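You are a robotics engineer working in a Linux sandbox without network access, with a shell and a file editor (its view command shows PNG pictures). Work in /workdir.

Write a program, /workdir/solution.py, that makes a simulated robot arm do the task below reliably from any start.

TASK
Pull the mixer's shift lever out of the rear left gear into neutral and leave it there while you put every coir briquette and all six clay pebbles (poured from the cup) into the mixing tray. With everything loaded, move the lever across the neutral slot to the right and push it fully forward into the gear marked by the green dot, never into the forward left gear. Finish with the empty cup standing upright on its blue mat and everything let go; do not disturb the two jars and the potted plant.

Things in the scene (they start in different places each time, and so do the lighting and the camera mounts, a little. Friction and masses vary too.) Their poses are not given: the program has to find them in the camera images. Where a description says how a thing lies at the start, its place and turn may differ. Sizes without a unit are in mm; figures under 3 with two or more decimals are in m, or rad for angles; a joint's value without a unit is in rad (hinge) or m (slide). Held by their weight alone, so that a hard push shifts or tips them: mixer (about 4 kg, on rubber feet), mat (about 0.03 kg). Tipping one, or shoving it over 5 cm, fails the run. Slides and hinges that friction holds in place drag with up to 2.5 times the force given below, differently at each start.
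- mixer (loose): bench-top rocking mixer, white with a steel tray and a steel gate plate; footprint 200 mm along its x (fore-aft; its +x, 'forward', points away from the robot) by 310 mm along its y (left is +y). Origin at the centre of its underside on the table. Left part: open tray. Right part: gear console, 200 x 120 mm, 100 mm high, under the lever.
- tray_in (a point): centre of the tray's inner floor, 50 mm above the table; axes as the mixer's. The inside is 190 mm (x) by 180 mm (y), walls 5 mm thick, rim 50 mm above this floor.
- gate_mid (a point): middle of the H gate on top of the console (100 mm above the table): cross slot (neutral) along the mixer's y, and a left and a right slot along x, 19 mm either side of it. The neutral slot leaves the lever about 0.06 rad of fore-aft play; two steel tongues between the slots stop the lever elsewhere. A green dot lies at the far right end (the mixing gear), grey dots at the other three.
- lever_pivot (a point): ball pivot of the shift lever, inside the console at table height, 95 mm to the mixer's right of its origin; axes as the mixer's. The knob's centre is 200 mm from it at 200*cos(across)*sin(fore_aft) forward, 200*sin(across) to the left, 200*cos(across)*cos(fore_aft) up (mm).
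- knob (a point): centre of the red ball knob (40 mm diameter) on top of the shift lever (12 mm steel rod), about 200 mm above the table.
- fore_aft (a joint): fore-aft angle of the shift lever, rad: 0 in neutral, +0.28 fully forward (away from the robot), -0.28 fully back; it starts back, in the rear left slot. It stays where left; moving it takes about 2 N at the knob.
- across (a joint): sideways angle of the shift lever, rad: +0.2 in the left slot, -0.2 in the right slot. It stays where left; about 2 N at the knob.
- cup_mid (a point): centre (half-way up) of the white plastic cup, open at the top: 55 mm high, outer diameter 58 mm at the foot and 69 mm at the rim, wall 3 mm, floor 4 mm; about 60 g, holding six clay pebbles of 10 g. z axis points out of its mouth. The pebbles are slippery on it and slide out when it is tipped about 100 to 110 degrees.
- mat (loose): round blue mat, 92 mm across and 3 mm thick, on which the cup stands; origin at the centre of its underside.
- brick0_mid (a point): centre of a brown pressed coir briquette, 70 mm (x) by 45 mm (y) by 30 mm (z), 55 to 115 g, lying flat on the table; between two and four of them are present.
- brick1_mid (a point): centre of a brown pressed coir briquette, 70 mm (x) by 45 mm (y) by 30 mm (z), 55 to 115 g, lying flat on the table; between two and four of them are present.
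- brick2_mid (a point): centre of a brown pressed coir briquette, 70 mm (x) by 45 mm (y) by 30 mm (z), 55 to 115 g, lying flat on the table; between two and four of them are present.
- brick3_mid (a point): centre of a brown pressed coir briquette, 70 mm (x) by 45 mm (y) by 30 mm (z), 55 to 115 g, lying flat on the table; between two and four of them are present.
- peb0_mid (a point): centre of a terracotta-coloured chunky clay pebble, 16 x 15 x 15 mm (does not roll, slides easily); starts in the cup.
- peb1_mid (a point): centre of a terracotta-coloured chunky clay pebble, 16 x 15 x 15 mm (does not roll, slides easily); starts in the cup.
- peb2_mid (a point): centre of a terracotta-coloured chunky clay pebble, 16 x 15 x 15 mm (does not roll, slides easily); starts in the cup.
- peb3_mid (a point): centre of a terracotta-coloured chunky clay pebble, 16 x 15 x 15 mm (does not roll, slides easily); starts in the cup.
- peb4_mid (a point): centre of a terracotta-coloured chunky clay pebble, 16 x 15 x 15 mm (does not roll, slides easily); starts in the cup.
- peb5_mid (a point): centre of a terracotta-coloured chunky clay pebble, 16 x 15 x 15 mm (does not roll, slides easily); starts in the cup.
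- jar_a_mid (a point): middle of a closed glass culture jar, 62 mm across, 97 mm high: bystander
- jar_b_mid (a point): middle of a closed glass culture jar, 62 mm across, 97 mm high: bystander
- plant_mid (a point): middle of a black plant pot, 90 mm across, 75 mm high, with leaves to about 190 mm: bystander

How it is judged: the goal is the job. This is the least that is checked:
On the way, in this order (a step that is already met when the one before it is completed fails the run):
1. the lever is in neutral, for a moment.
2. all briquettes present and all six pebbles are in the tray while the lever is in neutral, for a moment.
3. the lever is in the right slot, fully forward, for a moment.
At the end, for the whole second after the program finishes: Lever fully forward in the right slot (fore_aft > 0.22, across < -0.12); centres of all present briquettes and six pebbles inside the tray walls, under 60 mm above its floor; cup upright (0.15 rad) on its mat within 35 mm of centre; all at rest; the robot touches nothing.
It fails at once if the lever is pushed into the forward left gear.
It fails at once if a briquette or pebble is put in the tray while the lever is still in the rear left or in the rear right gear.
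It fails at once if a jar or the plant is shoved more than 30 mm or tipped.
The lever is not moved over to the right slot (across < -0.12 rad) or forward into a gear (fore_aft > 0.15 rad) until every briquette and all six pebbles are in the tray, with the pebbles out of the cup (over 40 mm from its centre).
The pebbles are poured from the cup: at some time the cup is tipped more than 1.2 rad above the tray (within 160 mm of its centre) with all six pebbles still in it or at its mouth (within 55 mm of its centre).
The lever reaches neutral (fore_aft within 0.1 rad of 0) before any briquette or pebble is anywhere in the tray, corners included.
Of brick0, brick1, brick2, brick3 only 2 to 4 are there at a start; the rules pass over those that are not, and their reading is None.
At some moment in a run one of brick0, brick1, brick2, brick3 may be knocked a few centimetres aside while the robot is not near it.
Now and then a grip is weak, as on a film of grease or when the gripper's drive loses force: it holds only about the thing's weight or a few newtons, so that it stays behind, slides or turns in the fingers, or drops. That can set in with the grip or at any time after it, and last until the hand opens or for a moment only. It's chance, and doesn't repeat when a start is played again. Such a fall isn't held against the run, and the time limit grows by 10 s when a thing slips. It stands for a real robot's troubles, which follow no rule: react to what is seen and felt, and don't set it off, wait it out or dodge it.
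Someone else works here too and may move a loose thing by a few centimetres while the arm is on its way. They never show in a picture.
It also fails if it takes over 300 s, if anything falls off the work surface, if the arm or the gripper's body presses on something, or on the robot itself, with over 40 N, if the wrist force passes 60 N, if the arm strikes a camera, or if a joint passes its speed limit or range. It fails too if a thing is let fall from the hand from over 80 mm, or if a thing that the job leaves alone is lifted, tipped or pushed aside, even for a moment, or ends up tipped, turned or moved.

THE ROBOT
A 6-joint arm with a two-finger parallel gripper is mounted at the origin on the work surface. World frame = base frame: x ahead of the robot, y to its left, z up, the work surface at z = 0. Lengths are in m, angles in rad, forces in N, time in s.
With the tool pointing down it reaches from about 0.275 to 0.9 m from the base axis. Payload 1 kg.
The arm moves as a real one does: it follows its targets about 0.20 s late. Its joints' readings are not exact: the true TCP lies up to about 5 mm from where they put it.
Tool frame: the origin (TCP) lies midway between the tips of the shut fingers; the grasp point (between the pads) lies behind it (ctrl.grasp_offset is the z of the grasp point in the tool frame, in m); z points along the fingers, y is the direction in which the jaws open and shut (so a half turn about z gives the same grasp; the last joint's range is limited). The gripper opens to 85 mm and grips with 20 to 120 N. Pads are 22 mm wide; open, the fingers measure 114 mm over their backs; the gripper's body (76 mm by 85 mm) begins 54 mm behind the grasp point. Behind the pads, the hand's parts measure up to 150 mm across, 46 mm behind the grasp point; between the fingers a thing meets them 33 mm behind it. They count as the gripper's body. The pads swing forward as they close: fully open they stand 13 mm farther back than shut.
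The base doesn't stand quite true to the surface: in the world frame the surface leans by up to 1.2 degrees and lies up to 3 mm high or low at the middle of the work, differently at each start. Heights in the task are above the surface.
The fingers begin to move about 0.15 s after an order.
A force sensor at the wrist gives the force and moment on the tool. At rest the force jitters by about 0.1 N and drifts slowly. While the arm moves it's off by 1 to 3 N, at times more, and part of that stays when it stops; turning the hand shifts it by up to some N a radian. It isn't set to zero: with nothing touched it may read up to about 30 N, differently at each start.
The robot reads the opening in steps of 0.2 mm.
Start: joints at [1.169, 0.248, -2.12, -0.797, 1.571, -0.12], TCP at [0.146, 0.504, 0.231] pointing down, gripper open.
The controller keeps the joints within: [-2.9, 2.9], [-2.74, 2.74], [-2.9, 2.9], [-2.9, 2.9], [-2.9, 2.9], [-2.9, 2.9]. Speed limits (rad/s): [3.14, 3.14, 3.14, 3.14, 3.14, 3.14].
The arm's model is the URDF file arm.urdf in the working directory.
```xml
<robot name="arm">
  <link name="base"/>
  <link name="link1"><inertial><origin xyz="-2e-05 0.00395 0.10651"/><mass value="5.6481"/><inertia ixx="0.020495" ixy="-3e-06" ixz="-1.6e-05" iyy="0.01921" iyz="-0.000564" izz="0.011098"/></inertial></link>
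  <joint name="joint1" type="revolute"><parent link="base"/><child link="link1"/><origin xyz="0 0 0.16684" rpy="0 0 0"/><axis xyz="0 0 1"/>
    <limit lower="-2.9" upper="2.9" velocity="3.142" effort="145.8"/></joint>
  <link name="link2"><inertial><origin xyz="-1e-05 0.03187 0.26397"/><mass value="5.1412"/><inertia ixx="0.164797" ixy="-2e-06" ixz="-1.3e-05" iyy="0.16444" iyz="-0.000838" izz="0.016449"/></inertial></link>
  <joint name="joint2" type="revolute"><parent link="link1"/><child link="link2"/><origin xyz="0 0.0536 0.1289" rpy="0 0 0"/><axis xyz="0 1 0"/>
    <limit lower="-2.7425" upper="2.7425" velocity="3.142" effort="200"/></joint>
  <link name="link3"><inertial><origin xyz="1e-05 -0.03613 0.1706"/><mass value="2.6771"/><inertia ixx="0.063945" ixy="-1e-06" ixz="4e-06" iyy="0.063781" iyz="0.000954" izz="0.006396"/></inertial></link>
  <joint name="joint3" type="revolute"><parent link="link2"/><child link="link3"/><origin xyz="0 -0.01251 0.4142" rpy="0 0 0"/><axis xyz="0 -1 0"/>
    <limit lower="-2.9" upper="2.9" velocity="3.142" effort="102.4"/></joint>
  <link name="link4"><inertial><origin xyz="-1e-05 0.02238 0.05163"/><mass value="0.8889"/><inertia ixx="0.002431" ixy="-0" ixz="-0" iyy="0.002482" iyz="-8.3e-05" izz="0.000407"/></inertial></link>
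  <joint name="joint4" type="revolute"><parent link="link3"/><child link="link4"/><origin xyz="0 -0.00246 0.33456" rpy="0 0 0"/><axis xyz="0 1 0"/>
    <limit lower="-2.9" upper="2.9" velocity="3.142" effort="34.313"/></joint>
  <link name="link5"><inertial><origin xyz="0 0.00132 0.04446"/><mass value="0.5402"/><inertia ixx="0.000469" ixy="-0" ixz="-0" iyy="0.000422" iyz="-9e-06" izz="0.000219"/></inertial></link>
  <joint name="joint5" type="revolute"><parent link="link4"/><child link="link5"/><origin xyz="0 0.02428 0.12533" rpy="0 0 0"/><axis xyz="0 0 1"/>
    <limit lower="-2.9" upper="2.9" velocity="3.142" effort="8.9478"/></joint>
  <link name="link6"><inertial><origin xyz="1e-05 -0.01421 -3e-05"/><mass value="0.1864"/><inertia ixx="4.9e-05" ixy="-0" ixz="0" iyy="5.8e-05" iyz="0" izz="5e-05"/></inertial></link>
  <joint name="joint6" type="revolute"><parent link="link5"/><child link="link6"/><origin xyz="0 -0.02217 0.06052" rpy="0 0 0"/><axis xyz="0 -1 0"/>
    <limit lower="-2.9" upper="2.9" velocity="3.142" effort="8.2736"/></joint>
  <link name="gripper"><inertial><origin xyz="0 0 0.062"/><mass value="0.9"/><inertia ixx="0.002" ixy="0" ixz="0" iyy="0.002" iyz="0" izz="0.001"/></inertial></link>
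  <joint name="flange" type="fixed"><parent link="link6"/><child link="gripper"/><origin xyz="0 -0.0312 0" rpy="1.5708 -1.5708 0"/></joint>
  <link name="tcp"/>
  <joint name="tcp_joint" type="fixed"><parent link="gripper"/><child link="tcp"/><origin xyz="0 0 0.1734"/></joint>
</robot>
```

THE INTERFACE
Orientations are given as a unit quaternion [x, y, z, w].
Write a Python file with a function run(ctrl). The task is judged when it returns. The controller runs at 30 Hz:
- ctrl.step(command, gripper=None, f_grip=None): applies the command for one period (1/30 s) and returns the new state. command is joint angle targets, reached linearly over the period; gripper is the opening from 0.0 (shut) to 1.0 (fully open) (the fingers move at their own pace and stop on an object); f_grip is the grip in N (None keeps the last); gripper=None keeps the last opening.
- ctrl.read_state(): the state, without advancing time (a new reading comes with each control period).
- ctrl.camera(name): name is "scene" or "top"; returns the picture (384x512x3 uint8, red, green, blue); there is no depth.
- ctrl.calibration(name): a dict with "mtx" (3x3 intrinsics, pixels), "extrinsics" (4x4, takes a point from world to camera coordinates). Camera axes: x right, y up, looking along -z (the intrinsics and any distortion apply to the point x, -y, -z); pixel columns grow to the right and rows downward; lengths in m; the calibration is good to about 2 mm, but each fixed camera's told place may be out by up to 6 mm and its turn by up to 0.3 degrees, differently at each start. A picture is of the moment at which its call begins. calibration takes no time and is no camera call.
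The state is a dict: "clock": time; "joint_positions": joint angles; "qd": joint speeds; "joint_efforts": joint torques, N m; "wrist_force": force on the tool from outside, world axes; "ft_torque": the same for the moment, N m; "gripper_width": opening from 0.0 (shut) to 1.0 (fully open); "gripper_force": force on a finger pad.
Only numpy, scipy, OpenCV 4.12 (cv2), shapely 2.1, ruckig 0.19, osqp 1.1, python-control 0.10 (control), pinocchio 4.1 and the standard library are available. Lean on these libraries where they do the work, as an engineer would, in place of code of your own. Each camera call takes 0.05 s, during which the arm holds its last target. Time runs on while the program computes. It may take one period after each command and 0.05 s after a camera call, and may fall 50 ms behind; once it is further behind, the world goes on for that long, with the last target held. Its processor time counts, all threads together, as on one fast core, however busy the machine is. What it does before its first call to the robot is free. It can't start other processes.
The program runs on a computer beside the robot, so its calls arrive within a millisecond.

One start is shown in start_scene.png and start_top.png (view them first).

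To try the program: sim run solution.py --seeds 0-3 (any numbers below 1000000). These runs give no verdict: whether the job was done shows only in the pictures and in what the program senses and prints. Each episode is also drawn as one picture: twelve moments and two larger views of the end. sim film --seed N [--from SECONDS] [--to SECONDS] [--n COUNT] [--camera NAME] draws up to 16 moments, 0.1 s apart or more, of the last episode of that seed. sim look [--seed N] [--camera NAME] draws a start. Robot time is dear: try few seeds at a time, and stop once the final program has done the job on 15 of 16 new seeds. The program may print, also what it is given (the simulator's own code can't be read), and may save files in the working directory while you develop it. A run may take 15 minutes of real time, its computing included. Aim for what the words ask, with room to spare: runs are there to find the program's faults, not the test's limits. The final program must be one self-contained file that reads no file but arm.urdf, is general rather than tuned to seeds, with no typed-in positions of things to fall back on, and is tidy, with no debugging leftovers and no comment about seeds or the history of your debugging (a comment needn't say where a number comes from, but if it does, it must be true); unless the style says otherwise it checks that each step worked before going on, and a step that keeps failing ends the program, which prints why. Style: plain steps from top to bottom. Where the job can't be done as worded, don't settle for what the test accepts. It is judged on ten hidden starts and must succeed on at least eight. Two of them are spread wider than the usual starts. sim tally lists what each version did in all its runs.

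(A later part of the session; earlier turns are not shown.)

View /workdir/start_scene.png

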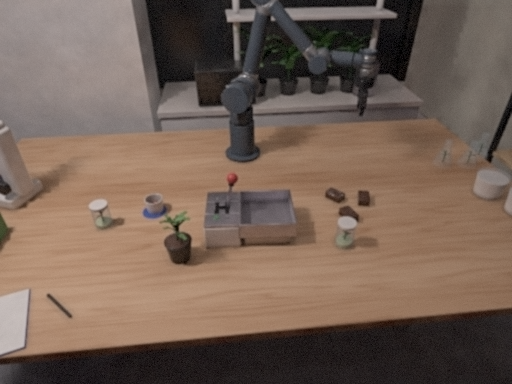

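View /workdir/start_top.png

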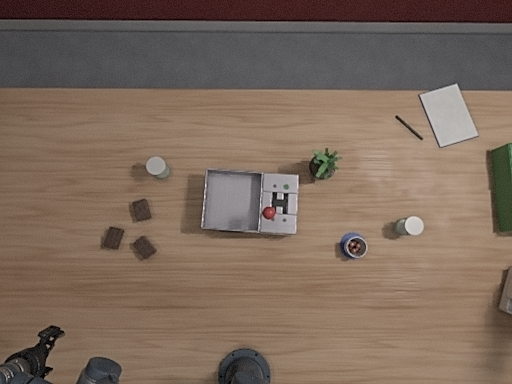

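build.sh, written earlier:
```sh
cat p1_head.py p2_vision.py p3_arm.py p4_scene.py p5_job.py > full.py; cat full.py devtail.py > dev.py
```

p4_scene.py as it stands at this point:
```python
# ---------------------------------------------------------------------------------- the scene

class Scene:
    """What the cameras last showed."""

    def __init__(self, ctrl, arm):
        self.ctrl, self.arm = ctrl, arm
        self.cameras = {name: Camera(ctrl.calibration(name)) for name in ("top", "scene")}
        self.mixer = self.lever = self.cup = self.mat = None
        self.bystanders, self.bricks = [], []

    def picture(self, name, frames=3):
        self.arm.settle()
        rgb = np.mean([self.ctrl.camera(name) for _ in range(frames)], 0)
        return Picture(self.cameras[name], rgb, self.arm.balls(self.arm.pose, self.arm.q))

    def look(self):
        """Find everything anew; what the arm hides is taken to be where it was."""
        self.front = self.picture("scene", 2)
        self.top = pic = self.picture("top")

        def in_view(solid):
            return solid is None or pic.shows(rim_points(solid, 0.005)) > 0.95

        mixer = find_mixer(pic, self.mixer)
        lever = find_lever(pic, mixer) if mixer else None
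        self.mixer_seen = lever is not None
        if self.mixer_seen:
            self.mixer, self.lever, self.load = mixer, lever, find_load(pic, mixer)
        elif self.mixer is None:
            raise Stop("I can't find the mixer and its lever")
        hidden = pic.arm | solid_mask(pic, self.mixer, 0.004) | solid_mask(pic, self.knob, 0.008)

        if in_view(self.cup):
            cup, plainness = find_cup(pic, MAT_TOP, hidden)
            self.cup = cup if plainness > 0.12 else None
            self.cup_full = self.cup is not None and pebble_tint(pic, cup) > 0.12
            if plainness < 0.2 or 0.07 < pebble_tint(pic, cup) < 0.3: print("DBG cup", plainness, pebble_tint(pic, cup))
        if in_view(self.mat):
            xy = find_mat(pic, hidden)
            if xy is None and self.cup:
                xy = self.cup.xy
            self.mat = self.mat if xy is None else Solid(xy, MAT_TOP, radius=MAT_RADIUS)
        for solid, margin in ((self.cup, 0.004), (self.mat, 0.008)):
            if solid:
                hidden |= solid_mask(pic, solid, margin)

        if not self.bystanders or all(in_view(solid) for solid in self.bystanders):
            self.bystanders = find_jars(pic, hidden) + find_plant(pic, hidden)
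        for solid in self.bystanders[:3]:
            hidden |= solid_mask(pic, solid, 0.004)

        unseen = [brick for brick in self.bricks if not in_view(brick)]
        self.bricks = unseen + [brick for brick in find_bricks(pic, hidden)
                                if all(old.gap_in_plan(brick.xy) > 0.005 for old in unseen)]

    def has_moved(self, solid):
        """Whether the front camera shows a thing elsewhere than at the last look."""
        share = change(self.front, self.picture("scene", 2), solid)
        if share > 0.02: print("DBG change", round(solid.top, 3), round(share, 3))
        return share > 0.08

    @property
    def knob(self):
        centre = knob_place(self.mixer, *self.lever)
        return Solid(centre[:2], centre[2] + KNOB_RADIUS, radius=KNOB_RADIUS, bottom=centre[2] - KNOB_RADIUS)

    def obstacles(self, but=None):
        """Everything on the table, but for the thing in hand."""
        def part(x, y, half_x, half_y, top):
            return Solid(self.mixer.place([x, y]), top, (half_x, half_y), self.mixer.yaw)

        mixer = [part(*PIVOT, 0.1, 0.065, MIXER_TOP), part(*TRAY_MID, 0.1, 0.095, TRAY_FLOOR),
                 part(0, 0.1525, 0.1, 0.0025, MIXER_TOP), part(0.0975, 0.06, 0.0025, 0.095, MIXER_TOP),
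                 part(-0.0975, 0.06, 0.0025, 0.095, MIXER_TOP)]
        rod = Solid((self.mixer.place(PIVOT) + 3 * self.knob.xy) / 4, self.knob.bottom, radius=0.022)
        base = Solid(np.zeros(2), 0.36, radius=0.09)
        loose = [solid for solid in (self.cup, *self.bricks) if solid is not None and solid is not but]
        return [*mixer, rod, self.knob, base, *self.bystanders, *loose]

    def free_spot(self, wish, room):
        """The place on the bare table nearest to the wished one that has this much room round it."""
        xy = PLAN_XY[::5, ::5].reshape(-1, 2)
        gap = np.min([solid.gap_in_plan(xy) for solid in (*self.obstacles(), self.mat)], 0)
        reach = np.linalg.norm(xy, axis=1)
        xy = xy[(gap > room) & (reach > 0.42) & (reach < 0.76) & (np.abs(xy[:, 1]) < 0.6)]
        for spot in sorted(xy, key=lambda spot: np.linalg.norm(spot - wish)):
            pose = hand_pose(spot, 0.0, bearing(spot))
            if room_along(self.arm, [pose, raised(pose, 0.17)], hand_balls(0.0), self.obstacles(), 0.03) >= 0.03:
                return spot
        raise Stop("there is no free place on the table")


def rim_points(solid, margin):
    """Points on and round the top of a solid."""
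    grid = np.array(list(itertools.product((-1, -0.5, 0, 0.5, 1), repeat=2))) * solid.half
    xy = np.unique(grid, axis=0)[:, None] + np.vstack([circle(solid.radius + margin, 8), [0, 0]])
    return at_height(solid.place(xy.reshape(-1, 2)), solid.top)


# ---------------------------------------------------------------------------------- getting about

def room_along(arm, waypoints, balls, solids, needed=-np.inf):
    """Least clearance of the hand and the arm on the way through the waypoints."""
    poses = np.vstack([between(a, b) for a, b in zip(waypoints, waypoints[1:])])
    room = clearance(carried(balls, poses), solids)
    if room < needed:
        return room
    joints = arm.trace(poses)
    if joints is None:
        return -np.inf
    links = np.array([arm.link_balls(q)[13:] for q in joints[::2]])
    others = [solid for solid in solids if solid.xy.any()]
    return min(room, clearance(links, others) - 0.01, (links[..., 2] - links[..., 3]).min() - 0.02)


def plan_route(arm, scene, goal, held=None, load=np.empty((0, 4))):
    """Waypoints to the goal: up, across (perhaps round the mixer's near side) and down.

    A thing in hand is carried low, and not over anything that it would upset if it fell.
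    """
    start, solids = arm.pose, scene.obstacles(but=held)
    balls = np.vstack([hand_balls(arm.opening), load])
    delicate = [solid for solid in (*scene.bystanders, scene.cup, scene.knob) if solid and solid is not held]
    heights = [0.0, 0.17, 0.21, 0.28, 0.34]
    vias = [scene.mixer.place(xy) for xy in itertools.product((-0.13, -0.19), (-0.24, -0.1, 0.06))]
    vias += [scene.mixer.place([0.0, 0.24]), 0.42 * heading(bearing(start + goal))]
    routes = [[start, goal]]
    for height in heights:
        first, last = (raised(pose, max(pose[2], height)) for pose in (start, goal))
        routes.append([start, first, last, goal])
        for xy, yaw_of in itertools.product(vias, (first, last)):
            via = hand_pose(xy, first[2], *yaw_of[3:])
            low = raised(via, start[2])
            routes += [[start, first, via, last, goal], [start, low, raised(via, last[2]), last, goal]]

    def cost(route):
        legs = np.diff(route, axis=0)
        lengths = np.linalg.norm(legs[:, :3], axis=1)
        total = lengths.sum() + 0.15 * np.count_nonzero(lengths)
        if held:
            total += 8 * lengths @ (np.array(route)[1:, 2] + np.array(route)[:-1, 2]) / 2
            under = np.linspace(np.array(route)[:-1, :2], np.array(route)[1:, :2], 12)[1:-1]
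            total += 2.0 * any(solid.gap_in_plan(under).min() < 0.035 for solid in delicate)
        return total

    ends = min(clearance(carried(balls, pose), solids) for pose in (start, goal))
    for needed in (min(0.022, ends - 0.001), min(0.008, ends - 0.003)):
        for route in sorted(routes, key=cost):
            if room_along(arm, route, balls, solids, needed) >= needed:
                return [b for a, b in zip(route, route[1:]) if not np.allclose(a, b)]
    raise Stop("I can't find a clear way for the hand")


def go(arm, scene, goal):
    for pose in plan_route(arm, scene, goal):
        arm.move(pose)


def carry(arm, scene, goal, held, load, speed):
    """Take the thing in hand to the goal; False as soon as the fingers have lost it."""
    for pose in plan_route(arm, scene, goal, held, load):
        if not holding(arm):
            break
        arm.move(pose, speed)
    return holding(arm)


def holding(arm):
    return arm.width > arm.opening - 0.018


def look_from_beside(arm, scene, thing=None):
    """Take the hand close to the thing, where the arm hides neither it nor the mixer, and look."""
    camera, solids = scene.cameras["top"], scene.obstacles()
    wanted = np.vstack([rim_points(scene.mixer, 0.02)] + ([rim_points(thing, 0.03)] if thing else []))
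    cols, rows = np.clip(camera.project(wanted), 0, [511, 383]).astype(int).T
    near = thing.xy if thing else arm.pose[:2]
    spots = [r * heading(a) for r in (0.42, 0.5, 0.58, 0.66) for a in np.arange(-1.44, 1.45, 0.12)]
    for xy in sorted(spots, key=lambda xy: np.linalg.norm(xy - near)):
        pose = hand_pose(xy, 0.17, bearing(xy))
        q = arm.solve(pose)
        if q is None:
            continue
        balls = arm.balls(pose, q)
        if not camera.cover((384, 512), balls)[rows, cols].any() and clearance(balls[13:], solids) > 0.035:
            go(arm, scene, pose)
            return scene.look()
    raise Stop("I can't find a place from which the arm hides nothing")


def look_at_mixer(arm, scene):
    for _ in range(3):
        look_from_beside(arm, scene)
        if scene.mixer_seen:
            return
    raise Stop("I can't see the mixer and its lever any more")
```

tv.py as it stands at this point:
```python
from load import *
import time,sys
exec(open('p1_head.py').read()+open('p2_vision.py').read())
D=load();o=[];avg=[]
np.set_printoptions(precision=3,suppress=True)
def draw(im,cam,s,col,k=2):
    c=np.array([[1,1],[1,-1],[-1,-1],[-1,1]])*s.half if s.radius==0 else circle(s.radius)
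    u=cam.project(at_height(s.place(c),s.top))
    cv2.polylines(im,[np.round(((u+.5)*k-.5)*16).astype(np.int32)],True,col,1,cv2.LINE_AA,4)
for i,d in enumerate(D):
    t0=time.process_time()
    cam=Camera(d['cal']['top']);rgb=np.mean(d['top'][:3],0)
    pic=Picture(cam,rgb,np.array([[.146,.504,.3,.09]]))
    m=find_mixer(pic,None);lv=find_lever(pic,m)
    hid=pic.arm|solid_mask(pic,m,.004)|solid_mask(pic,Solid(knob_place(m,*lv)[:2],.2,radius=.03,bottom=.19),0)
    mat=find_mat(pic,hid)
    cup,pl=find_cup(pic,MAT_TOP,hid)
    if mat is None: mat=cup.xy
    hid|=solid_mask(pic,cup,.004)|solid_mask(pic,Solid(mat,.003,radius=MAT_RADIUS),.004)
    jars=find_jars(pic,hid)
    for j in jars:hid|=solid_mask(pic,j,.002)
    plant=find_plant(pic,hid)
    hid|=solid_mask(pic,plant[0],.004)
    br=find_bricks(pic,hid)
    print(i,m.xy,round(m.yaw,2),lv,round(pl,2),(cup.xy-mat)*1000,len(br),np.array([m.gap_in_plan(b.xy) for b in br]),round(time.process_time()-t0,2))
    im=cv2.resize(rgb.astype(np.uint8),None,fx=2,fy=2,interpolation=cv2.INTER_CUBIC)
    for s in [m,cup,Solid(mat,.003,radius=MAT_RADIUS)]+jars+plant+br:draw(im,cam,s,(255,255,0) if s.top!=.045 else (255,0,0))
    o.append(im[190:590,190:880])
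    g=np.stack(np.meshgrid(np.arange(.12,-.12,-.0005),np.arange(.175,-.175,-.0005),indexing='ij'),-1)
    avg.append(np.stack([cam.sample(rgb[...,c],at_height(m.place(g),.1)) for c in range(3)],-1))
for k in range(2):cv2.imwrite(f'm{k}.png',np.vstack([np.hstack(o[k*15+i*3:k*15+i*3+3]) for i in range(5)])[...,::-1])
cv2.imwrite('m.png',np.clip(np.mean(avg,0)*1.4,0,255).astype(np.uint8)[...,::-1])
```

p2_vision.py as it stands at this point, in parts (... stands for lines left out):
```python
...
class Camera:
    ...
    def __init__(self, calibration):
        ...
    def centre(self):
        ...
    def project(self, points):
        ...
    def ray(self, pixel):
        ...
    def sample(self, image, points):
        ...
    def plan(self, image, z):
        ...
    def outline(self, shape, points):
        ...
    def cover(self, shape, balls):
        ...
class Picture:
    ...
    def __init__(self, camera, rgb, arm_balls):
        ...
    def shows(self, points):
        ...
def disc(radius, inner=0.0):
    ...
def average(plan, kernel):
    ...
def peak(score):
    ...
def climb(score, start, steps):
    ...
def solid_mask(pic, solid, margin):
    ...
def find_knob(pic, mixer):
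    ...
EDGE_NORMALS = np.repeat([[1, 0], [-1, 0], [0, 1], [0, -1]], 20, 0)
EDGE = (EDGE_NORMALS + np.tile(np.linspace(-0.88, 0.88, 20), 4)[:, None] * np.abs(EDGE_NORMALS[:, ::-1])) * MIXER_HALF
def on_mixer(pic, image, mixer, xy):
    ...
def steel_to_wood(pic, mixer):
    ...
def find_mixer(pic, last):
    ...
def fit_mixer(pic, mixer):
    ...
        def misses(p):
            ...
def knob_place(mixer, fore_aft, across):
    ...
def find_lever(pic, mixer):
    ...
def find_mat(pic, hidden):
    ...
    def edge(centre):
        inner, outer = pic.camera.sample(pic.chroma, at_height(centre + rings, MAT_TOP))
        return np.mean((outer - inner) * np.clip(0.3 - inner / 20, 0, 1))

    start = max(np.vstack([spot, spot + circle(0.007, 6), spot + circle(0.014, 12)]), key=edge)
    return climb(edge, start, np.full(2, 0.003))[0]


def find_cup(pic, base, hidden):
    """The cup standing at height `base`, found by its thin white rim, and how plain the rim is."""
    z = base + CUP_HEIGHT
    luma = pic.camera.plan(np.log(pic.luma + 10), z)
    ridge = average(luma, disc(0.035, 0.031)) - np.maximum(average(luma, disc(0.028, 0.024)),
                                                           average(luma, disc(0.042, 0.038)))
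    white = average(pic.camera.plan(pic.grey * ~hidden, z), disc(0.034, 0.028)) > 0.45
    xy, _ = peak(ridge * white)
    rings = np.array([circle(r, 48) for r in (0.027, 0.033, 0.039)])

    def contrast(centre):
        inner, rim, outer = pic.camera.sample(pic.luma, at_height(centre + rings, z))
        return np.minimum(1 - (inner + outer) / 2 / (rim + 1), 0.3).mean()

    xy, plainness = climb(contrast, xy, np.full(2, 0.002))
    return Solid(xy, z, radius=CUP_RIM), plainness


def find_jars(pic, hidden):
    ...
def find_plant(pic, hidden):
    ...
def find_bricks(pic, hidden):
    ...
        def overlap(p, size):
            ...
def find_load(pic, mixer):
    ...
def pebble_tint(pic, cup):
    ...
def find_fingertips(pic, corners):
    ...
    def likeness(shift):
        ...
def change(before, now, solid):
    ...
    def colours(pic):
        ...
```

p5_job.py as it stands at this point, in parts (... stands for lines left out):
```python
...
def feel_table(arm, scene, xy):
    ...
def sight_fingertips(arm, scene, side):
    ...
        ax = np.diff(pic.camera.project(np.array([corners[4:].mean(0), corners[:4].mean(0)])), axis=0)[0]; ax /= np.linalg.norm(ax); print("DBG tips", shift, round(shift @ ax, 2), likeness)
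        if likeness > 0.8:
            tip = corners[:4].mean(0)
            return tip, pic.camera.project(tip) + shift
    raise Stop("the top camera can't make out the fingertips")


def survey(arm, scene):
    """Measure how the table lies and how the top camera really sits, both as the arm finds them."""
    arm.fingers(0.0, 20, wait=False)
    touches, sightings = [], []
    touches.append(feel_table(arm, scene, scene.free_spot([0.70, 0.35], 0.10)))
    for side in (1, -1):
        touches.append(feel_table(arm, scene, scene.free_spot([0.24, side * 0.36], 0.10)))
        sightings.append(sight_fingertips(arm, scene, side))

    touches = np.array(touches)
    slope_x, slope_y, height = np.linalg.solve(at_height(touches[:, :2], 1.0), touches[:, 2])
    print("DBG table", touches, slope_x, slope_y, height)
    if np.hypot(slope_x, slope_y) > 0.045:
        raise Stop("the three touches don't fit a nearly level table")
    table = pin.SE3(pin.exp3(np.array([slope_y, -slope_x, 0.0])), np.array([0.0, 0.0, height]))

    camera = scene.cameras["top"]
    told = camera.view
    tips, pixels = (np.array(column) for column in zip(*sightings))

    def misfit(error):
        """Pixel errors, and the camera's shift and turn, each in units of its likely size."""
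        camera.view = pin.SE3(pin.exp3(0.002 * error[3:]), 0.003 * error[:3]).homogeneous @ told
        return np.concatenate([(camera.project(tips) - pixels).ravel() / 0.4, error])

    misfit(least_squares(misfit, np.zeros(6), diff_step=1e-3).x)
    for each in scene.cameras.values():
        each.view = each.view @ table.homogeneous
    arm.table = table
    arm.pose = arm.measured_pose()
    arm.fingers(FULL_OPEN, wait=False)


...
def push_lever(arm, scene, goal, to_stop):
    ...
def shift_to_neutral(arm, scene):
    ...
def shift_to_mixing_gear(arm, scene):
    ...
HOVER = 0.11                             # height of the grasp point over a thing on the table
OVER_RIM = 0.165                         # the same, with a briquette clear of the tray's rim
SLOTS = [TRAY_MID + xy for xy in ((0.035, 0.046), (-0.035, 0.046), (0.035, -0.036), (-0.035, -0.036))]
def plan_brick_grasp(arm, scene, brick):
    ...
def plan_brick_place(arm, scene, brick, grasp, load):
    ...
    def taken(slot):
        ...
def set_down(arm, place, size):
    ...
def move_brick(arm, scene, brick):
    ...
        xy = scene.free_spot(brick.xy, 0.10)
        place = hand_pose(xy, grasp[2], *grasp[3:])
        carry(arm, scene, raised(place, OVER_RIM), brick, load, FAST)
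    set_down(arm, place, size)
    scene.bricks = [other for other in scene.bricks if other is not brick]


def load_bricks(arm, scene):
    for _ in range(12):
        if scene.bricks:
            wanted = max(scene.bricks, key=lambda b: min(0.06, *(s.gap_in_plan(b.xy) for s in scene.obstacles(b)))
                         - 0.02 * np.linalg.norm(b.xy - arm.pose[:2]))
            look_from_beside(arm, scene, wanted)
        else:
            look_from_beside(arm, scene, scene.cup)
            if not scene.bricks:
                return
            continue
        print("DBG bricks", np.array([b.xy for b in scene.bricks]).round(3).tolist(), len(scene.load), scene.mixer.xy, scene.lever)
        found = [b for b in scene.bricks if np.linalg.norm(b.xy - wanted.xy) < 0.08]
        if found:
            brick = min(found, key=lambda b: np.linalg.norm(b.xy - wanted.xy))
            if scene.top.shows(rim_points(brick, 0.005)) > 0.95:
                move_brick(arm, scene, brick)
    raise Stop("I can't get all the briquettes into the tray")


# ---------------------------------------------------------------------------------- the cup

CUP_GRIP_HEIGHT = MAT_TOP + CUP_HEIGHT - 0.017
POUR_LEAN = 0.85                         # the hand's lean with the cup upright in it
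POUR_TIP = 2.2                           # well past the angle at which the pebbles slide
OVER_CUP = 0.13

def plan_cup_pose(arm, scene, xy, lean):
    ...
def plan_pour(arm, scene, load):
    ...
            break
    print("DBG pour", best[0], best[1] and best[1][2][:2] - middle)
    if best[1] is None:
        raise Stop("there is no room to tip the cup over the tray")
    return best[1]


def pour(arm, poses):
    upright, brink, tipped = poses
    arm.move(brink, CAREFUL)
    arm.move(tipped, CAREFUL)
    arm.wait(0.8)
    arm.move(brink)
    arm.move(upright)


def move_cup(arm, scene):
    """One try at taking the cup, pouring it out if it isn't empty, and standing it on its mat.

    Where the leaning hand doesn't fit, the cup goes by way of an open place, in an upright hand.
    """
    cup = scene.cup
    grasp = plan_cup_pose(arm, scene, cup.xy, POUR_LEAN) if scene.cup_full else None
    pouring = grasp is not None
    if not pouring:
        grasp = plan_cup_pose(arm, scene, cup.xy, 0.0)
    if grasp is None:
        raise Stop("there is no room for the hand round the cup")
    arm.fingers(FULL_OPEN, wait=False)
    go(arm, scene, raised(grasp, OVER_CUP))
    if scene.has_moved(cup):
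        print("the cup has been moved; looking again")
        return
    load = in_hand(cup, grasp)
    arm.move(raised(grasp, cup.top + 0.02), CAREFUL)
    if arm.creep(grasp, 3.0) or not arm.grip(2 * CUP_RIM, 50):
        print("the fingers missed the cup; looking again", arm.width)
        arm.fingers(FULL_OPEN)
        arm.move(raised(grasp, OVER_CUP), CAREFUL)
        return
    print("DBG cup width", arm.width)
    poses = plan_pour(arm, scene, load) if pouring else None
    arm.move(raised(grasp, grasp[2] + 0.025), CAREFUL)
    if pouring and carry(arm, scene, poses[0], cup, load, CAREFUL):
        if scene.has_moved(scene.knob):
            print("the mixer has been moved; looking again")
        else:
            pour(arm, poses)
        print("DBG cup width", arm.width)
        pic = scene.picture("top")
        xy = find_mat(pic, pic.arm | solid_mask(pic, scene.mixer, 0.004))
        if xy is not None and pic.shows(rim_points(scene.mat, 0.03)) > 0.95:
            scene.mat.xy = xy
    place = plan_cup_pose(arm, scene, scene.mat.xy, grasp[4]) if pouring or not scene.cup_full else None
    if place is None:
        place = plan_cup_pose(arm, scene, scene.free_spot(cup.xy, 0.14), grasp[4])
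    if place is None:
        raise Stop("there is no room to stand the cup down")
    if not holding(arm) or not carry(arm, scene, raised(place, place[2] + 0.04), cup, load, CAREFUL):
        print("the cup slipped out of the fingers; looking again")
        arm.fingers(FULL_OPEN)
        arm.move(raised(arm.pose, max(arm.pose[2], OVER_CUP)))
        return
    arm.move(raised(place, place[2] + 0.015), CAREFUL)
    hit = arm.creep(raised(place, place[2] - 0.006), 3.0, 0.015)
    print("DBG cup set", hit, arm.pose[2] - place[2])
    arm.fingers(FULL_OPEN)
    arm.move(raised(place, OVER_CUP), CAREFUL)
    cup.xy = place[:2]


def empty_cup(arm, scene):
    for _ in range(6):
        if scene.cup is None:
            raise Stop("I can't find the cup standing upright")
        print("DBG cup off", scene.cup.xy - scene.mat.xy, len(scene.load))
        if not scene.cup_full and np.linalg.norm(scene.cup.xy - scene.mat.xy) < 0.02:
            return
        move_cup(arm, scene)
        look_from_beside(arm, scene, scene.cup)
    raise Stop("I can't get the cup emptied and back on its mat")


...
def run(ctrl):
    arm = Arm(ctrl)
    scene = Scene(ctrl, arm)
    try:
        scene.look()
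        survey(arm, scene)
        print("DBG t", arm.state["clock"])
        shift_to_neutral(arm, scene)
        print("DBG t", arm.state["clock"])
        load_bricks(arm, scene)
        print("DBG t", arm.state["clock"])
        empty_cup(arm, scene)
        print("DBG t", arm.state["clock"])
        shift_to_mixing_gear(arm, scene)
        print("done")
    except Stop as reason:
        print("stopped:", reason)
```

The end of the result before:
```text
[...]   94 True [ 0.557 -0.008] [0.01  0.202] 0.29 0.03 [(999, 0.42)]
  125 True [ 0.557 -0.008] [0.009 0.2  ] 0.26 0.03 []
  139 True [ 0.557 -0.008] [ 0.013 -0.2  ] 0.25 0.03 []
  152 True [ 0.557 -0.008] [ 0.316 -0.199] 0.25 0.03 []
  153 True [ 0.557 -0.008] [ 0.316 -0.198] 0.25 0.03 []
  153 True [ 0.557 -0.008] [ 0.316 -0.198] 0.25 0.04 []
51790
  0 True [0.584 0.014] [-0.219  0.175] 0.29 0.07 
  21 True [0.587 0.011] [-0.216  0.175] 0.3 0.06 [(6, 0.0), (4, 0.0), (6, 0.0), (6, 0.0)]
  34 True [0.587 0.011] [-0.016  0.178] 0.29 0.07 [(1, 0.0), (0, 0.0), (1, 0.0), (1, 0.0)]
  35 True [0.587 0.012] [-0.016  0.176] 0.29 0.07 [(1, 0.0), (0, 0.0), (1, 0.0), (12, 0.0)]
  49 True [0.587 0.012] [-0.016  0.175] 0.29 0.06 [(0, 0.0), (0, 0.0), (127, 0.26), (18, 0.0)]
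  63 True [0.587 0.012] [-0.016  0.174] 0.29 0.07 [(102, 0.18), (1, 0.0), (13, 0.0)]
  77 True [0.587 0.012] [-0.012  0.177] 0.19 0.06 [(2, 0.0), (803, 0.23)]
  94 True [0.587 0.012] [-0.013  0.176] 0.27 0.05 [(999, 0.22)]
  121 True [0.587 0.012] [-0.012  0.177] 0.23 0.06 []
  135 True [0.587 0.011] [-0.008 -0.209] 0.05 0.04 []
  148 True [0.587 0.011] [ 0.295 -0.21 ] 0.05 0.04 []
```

```bash
cd /workdir; python - <<'E'
s=open('p4_scene.py').read()
s=s.replace("""            self.cup = cup if plainness > 0.12 else None
            self.cup_full = self.cup is not None and pebble_tint(pic, cup) > 0.12
""","""            self.cup_seen = plainness > RIM_PLAIN
            if self.cup_seen:
                self.cup, self.cup_full = cup, pebble_tint(pic, cup) > 0.12
""").replace("""        if in_view(self.cup):""","""        self.cup_seen = False
        if in_view(self.cup):""").replace("share > 0.08","share > 0.05")
s=s.replace("""def look_from_beside(arm, scene, thing=None):
    \"\"\"Take the hand close to the thing, where the arm hides neither it nor the mixer, and look.\"\"\"""","""def look_from_beside(arm, scene, thing=None, near=None):
    \"\"\"Take the hand near the thing (or a given place), where the arm hides neither it nor the mixer, and look.\"\"\"""")
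s=s.replace("    near = thing.xy if thing else arm.pose[:2]\n","    if near is None:\n        near = thing.xy if thing else arm.pose[:2]\n")
s=s.replace("""def look_at_mixer(arm, scene):
    for _ in range(3):
        look_from_beside(arm, scene)
        if scene.mixer_seen:
            return
""","""def look_from_other_side(arm, scene, thing=None):
    look_from_beside(arm, scene, thing, near=[0.2, -0.45 * np.sign(arm.pose[1])])


def look_at_mixer(arm, scene):
    for look in (look_from_beside, look_from_other_side, look_from_other_side):
        look(arm, scene)
        if scene.mixer_seen:
            return
""")
s=s.replace("""    delicate = [solid for solid in (*scene.bystanders, scene.cup, scene.knob) if solid and solid is not held]""",
"""    delicate = [solid for solid in (*scene.bystanders, scene.cup, scene.console) if solid is not held]""")
s=s.replace("""    def obstacles(self, but=None):""","""    @property
    def console(self):
        return Solid(self.mixer.place(PIVOT), MIXER_TOP, (0.1, 0.065), self.mixer.yaw)

    def obstacles(self, but=None):""").replace("[part(*PIVOT, 0.1, 0.065, MIXER_TOP), part","[self.console, part").replace("solid.gap_in_plan(under).min() < 0.035","solid.gap_in_plan(under).min() < 0.025")
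s=s.replace("((-0.13, -0.19), (-0.24, -0.1, 0.06))","((-0.135, -0.19), (-0.24, -0.1, 0.0, 0.06))")
open('p4_scene.py','w').write(s)

s=open('p2_vision.py').read()
s=s.replace("def find_cup(pic, base, hidden):","RIM_PLAIN = 0.11     # least contrast of a rim that counts as seen\n\n\ndef find_cup(pic, base, hidden):")
open('p2_vision.py','w').write(s)

s=open('p5_job.py').read()
a=s.index("def load_bricks(");b=s.index("# ---------------------------------------------------------------------------------- the cup")
s=s[:a]+'''def load_bricks(arm, scene, count):
    """Briquettes with room round them go first; each is looked at again just before it is taken."""
    for _ in range(14):
        if not scene.bricks:
            look_from_beside(arm, scene, scene.cup)
            if not scene.bricks and len(scene.load) < (count - 0.5) * BRICK_CELLS:
                look_from_other_side(arm, scene)
            if not scene.bricks:
                return
        wanted = max(scene.bricks, key=lambda b: min(0.06, *(s.gap_in_plan(b.xy) for s in scene.obstacles(b)))
                     - 0.02 * np.linalg.norm(b.xy - arm.pose[:2]))
        look_from_beside(arm, scene, wanted)
        print("DBG bricks", np.array([b.xy for b in scene.bricks]).round(3).tolist(), len(scene.load), scene.lever)
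        if abs(scene.lever[0]) > 0.075:
            shift_to_neutral(arm, scene)
        elif scene.bricks:
            brick = min(scene.bricks, key=lambda b: np.linalg.norm(b.xy - wanted.xy))
            if np.linalg.norm(brick.xy - wanted.xy) < 0.08 and scene.top.shows(rim_points(brick, 0.01)) > 0.95:
                move_brick(arm, scene, brick)
    raise Stop("I can't get all the briquettes into the tray")


'''+s[b:]
s=s.replace("SLOTS = [","BRICK_CELLS = 0.070 * 0.045 / CELL ** 2\nSLOTS = [")
s=s.replace("""        print("DBG t", arm.state["clock"])\n""","").replace("load_bricks(arm, scene)\n        empty","load_bricks(arm, scene, count)\n        empty").replace("        survey(arm, scene)\n","        count = len(scene.bricks)\n        survey(arm, scene)\n")
s=s.replace("def move_cup(arm, scene):",'''def lean_that_rights_cup(arm, scene):
    """The hand's lean at which the cup is upright, in case it has turned between the pads.

    Its rim shows from above when the hand leans well to one side or the other; if it shows at
    neither, the cup is in line with the hand.
    """
    start = arm.pose
    for lean in (POUR_LEAN, -POUR_LEAN):
        arm.move(hand_pose(start, start[2], start[3] + 0.3 * (lean < 0), lean), CAREFUL)
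        pic = scene.picture("top")
        round_hand = Solid(start[:2], start[2] + 0.02, radius=0.05, bottom=start[2])
        _, plainness = find_cup(pic, start[2] - CUP_GRIP_HEIGHT + MAT_TOP, ~solid_mask(pic, round_hand, 0))
        print("DBG in hand", lean, plainness)
        if plainness > RIM_PLAIN:
            return lean
    arm.move(hand_pose(start, start[2], start[3], 0.0), CAREFUL)
    return 0.0


def move_cup(arm, scene):''')
s=s.replace("""            pour(arm, poses)
        print("DBG cup width", arm.width)
        pic = scene.picture("top")
""","""            pour(arm, poses)
        pic = scene.picture("top")
""").replace("""            scene.mat.xy = xy
    place =""","""            scene.mat.xy = xy
        if holding(arm):
            grasp[4] = lean_that_rights_cup(arm, scene)
            load = in_hand(cup, grasp)
    place =""")
s=s.replace("""        if scene.cup is None:
            raise Stop("I can't find the cup standing upright")
""","""        if not scene.cup_seen:
            look_from_other_side(arm, scene, scene.cup)
        if not scene.cup_seen:
            raise Stop("I can't find the cup standing upright")
""")
open('p5_job.py','w').write(s)
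E
sh build.sh; python mock.py | grep -c STOP;  sim run dev.py --seeds 5-12 > r.txt; grep -v "DBG bricks\|DBG table\|^     \[\|cup pose\|DBG pour" r.txt
```

```text
0
seed 5: ran (123.55 s, 0.35 s of it while the program computed)
  peaks (forces smoothed over 0.04 s; joint_speed as a share of its limit): {'wrist_N': 25.47, 'joint_speed': 0.5}; upsets: ['brick2 knocked at 71.0 s']
  printed:
    0.0 tag 1732
    11.0 DBG tips [-1.0615  1.1431] -1.54 0.9601
    19.3 DBG tips [-1.1946  0.4882] 0.69 0.966
    21.7 DBG lever [-0.2563  0.1981]
    27.8 DBG push True [-3.2319  0.6915  3.0109]
    31.0 DBG lever [-0.2186  0.1988]
    39.8 DBG push end False [-4.478   0.8502  4.9418] -0.0
    43.0 DBG lever [-0.0034  0.1996]
    45.5 DBG grasp 0.0558 [0.5803 0.3867 0.026  1.7811 0.    ] 0.079 0.03
    55.9 DBG set True 0.0016 0.0438
    58.8 DBG grasp 0.0724 [0.4805 0.452  0.026  0.8681 0.    ] 0.079 0.03
    66.4 DBG change 0.216 0.027
    69.2 DBG set True 0.0015 0.0438
    71.9 DBG cup off [0.0073 0.0066] 741
    77.4 DBG cup width 0.0658
    80.2 DBG change 0.216 0.046
    87.7 DBG in hand 0.85 0.2986
    92.2 DBG cup set True 0.0004
    95.3 DBG cup 0.1281 0.0165
    95.3 DBG cup off [-0.0023  0.0004] 902
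    95.3 DBG lever [-0.0037  0.1986]
    106.5 DBG push end False [-0.1253  3.1667 -3.655 ] -0.0002
    109.1 DBG lever [-0.0028 -0.1978]
    118.9 DBG push end False [-5.7428 -0.0766  2.1599] -0.0005
    122.0 DBG lever [ 0.2952 -0.1987]
    122.0 done
seed 6: ran (159.03 s, 0.48 s of it while the program computed)
  peaks (forces smoothed over 0.04 s; joint_speed as a share of its limit): {'wrist_N': 30.65, 'joint_speed': 0.5}; upsets: ['brick0 knocked at 21.8 s']
  printed:
    0.0 tag 22955
    9.9 DBG tips [0.2615 2.4741] -1.25 0.9482
    17.7 DBG tips [0.9818 0.4793] -1.07 0.9685
    20.0 DBG lever [-0.2478  0.1942]
    29.1 DBG push end False [-2.9561  0.0223  1.6548] -0.0002
    32.8 DBG lever [-0.0033  0.1948]
    34.7 DBG grasp 0.0505 [ 0.4587 -0.2843  0.026   0.9009  0.    ] 0.079 0.03
    46.3 DBG set True 0.0012 0.0437
    49.2 DBG grasp 0.0403 [ 0.6156  0.3565  0.026  -0.2125  0.    ] 0.079 0.03
    59.4 DBG set True 0.0016 0.0437
    62.6 DBG cup 0.1962 0.3928
    62.6 DBG grasp 0.0174 [ 0.4988  0.3429  0.026  -0.4859  0.    ] 0.079 0.03
    73.5 DBG set True 0.0014 0.0442
    77.4 DBG grasp 0.0978 [ 0.5731 -0.3415  0.026   0.8549  0.    ] 0.079 0.03
    88.8 DBG set True 0.0016 0.0438
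    91.8 DBG cup 0.1942 0.3877
    91.8 DBG cup off [-0.0005  0.0008] 1360
    97.3 DBG cup width 0.0654
    108.1 DBG in hand 0.85 0.0638
    110.6 DBG in hand -0.85 0.0686
    115.9 DBG cup set True 0.0087
    119.0 DBG cup 0.1884 0.0554
    119.0 DBG cup off [ 0.0462 -0.0339] 1710
    124.4 DBG cup width 0.0657
    127.4 DBG cup set True 0.0043
    130.6 DBG cup 0.1486 0.0428
    130.6 DBG cup off [-0.0043  0.002 ] 1705
    130.6 DBG lever [-0.0105  0.193 ]
    141.8 DBG push end False [-1.6005  4.3576 -4.2102] -0.0003
    144.3 DBG lever [ 0.0081 -0.1999]
    154.4 DBG push end False [-5.3483 -0.513   1.2521] -0.0004
    157.5 DBG lever [ 0.307  -0.2003]
    157.5 done
seed 7: ran (149.77 s, 0.41 s of it while the program computed)
  peaks (forces smoothed over 0.04 s; joint_speed as a share of its limit): {'wrist_N': 23.19, 'joint_speed': 0.51}; upsets: ['brick1 knocked at 33.3 s']
  printed:
    0.0 tag 59692
    10.8 DBG tips [0.1813 2.085 ] -0.83 0.9694
    19.3 DBG tips [ 0.0891 -0.3644] 0.18 0.9655
    21.6 DBG lever [-0.2549  0.194 ]
    30.8 DBG push end False [-3.4388  0.798   3.1488] -0.0002
    33.9 DBG lever [0.0016 0.1947]
    35.7 DBG grasp 0.0364 [ 0.5168 -0.3817  0.026  -2.0463  0.    ] 0.079 0.03
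    47.3 DBG set True 0.0014 0.0442
    50.6 DBG grasp 0.0697 [0.5852 0.3701 0.026  0.167  0.    ] 0.079 0.03
    61.2 DBG set True 0.0015 0.0438
    63.9 DBG grasp 0.0784 [ 0.3485  0.2595  0.026  -0.8494  0.    ] 0.079 0.03
    74.5 DBG set True 0.0016 0.044
    78.6 DBG cup off [-0.0013  0.0072] 1046
    84.1 DBG cup width 0.0658
    96.9 DBG in hand 0.85 0.0458
    99.5 DBG in hand -0.85 0.0403
    106.2 DBG cup set True 0.0073
    109.3 DBG cup off [-0.0147 -0.041 ] 1349
    114.8 DBG cup width 0.0652
    118.0 DBG cup set True 0.0014
    121.1 DBG cup off [ 0.0018 -0.0016] 1352
    121.1 DBG lever [0.0019 0.1944]
    132.2 DBG push end False [ 2.0191  3.0774 -3.0975] -0.0002
    134.7 DBG lever [ 0.0037 -0.1987]
    145.2 DBG push end False [-4.5083 -0.513   1.45  ] -0.0004
    148.3 DBG lever [ 0.3096 -0.2003]
    148.3 done
seed 8: ran (140.55 s, 0.22 s of it while the program computed)
  peaks (forces smoothed over 0.04 s; joint_speed as a share of its limit): {'wrist_N': 27.81, 'joint_speed': 0.5}; upsets: ['brick3 knocked at 17.7 s', 'mixer was moved 16 mm at 27.9 s']
  printed:
    0.0 tag 37457
    12.2 DBG tips [-0.2034  0.8172] -0.64 0.9553
    20.0 DBG tips [ 0.3365 -0.1623] -0.16 0.9655
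    22.4 DBG lever [-0.2271  0.1784]
    31.3 DBG push end False [-4.3111 -1.7279  4.3329] -0.0001
    34.4 DBG cup 0.1865 0.5654
    34.4 DBG lever [-0.0643  0.1782]
    41.6 DBG push end False [-4.2638 -0.2089  4.2345] -0.0001
    44.7 DBG lever [0.0001 0.1849]
    46.2 DBG grasp 0.0867 [ 0.442  -0.2755  0.026   0.3511  0.    ] 0.079 0.03
    57.7 DBG set True 0.0016 0.0437
    60.6 DBG grasp 0.0351 [ 0.5918  0.3809  0.026  -0.6296  0.    ] 0.079 0.03
    71.3 DBG set True 0.0015 0.0437
    74.5 DBG cup off [-0.0024  0.0007] 724
    80.0 DBG cup width 0.0662
    91.1 DBG in hand 0.85 0.1011
    93.7 DBG in hand -0.85 0.0491
    98.5 DBG cup set True 0.0102
    101.5 DBG cup off [ 0.0461 -0.0433] 969
    106.9 DBG cup width 0.0662
    110.0 DBG cup set True 0.0042
    113.1 DBG cup off [-0.0022  0.0013] 969
    113.1 DBG lever [-0.0086  0.1775]
    124.0 DBG push end False [-0.8289  2.4159 -2.6863] -0.0002
    126.5 DBG lever [ 0.0006 -0.2311]
    136.2 DBG push end False [-4.3421 -3.4971  0.7513] -0.0005
    139.1 DBG lever [ 0.3022 -0.2196]
    139.1 done
seed 9: ran (116.82 s, 0.31 s of it while the program computed)
  peaks (forces smoothed over 0.04 s; joint_speed as a share of its limit): {'wrist_N': 26.09, 'joint_speed': 0.5}; upsets: ['brick0 was moved 22 mm at 14.4 s', 'brick1 knocked at 43.2 s']
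  printed:
    0.0 tag 24495
    11.3 DBG tips [-1.4441 -1.3258] -0.27 0.9537
    19.0 DBG tips [-1.4496 -1.8281] 2.22 0.9565
    21.4 DBG lever [-0.2713  0.1849]
    30.6 DBG push end False [-2.6054 -0.713   2.5355] -0.0002
    34.3 DBG lever [0.0027 0.1845]
    36.2 DBG grasp 0.0702 [ 0.3965 -0.3267  0.026  -1.8465  0.    ] 0.079 0.03
    47.5 DBG set True 0.0014 0.0437
    51.3 DBG grasp 0.029 [ 0.4867 -0.2553  0.026  -1.338   0.    ] 0.079 0.03
    62.1 DBG set True 0.0015 0.0437
    65.2 DBG cup off [ 0.0028 -0.0006] 741
    70.6 DBG cup width 0.0662
    73.9 DBG change 0.217 0.035
    81.6 DBG in hand 0.85 0.2908
    85.8 DBG cup set True 0.0014
    89.0 DBG cup off [-0.0002 -0.0002] 1009
    89.0 DBG lever [0.0033 0.1844]
    100.3 DBG push end False [ 1.7054  4.3095 -3.5608] -0.0003
    102.8 DBG lever [ 0.016  -0.1942]
    112.3 DBG push end False [-5.5089 -0.7294  1.6949] -0.0006
    115.3 DBG lever [ 0.3116 -0.1976]
    115.3 done
seed 10: ran (131.57 s, 0.37 s of it while the program computed)
  peaks (forces smoothed over 0.04 s; joint_speed as a share of its limit): {'wrist_N': 27.31, 'joint_speed': 0.5}; upsets: ['brick1 knocked at 17.9 s']
  printed:
    0.0 tag 32134
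    10.6 DBG tips [-0.6996  0.4678] -0.84 0.9804
    18.4 DBG tips [-0.7243 -0.0828] 0.61 0.9669
    20.8 DBG lever [-0.2475  0.1872]
    29.8 DBG push end False [-2.6277  0.2656  2.747 ] -0.0001
    33.5 DBG lever [-0.0121  0.1873]
    35.3 DBG grasp 0.1032 [ 0.378  -0.3575  0.026  -1.948   0.    ] 0.079 0.03
    46.8 DBG set True 0.0012 0.0437
    50.8 DBG grasp 0.0109 [ 0.6211 -0.3761  0.026  -0.506   0.    ] 0.061 0.03
    62.2 DBG set True 0.0016 0.0437
    65.5 DBG cup 0.18 0.3956
    65.5 DBG grasp 0.0332 [0.4836 0.4172 0.026  0.8692 0.    ] 0.079 0.03
    76.3 DBG set True 0.0013 0.0438
    79.3 DBG cup off [-0.004  -0.0011] 1237
    84.9 DBG cup width 0.0662
    95.5 DBG in hand 0.85 0.251
    100.1 DBG cup set True 0.0009
    103.5 DBG cup off [-0.0006 -0.0017] 1560
    103.5 DBG lever [-0.011   0.1855]
    114.3 DBG push end False [-0.1851  2.1189 -2.2251] -0.0002
    116.8 DBG lever [-0.0062 -0.2068]
    127.1 DBG push end False [-3.1539 -1.1289 -0.096 ] -0.0003
    130.1 DBG lever [ 0.2899 -0.2042]
    130.1 done
seed 11: ran (157.87 s, 0.62 s of it while the program computed)
  peaks (forces smoothed over 0.04 s; joint_speed as a share of its limit): {'wrist_N': 32.58, 'joint_speed': 0.51}; upsets: ['brick3 knocked at 25.6 s']
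  printed:
    0.0 tag 14266
    12.5 DBG tips [-0.7332  4.1007] -3.02 0.9467
    21.1 DBG tips [0.417  1.8303] -1.44 0.9473
    23.5 DBG lever [-0.2295  0.1696]
    32.5 DBG push end False [-2.2197 -0.2277  1.7661] -0.0001
    35.7 DBG lever [-0.009   0.1682]
    38.4 DBG grasp 0.0596 [0.4867 0.4664 0.026  0.7359 0.    ] 0.079 0.03
    49.0 DBG set True 0.0012 0.0437
    51.9 DBG grasp 0.0236 [ 0.5697  0.3026  0.026  -1.0104  0.    ] 0.079 0.03
    62.7 DBG set True 0.0015 0.0437
    66.0 DBG grasp 0.0887 [ 0.4965  0.3377  0.026  -0.1125  0.    ] 0.079 0.03
    77.3 DBG set True 0.0014 0.0437
    81.2 DBG cup off [-0.0049  0.0056] 993
    86.6 DBG cup width 0.0665
    100.2 DBG in hand 0.85 -0.0008
    102.7 DBG in hand -0.85 0.012
    109.8 DBG cup set True 0.0084
    112.9 DBG cup 0.0991 0.0417
    116.5 DBG cup off [-0.0256 -0.0483] 1293
    124.3 DBG cup width 0.0668
    127.4 DBG cup set True 0.0039
    130.4 DBG cup off [0.0031 0.0045] 1260
    130.4 DBG lever [-0.0094  0.1689]
    141.2 DBG push end False [-0.6984  4.0009 -3.6708] -0.0001
    143.8 DBG lever [ 0.0143 -0.237 ]
    153.4 DBG push end False [-5.3017 -1.611  -0.0863] -0.0006
    156.4 DBG lever [ 0.2915 -0.2312]
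    156.4 done
seed 12: ran (178.57 s, 0.53 s of it while the program computed)
  peaks (forces smoothed over 0.04 s; joint_speed as a share of its limit): {'wrist_N': 26.93, 'joint_speed': 0.52}; upsets: ['brick1 knocked at 16.7 s']
  printed:
    0.0 tag 13526
    11.8 DBG tips [-1.5441  0.5264] -1.54 0.9721
    19.9 DBG tips [-2.1125 -0.3414] 1.91 0.9612
    22.3 DBG lever [-0.2609  0.1707]
    31.5 DBG push end False [-2.7719 -0.0162  2.7992] -0.0001
    34.7 DBG lever [-0.0031  0.1705]
    37.2 DBG grasp 0.0937 [0.3657 0.3389 0.026  1.9892 0.    ] 0.079 0.03
    48.1 DBG set True 0.0012 0.0437
    51.1 DBG grasp 0.1131 [ 0.5115  0.4685  0.026  -0.1308  0.    ] 0.079 0.03
    62.6 DBG set True 0.0018 0.0437
    65.4 DBG grasp 0.0071 [0.6105 0.2898 0.026  0.6453 0.    ] 0.085 0.03
    73.9 DBG set True 0.0019 0.0684
    78.1 DBG grasp 0.0143 [ 0.6085 -0.2997  0.026  -0.0195 -0.3   ] 0.079 0.03
    89.5 DBG set True 0.0021 0.0437
    92.7 DBG grasp 0.0914 [ 0.5188  0.3907  0.026  -0.9117  0.    ] 0.079 0.03
    103.8 DBG set True 0.0014 0.0437
    107.7 DBG cup off [ 0.0068 -0.0026] 1335
    113.0 DBG cup width 0.0666
    126.5 DBG in hand 0.85 0.1008
    129.0 DBG in hand -0.85 0.0988
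    135.7 DBG cup set True 0.0077
    138.8 DBG cup off [-0.0217 -0.0505] 1639
    144.2 DBG cup width 0.0663
    147.2 DBG cup set True 0.004
    150.3 DBG cup off [0.0021 0.003 ] 1646
    150.3 DBG lever [-0.0133  0.1822]
    161.2 DBG push end False [-0.1265  2.2836 -2.6859] -0.0001
    163.7 DBG lever [-0.0078 -0.2277]
    174.1 DBG push end False [-3.6721 -1.847  -0.2913] -0.0003
    177.1 DBG lever [ 0.3019 -0.2154]
    177.1 done
seed 5 drawn, picture: /workdir/pics/film_44_5.png
seed 6 drawn, picture: /workdir/pics/film_44_6.png
seed 7 drawn, picture: /workdir/pics/film_44_7.png
seed 8 drawn, picture: /workdir/pics/film_44_8.png
seed 9 drawn, picture: /workdir/pics/film_44_9.png
seed 10 drawn, picture: /workdir/pics/film_44_10.png
seed 11 drawn, picture: /workdir/pics/film_44_11.png
seed 12 drawn, picture: /workdir/pics/film_44_12.png
8 run
```

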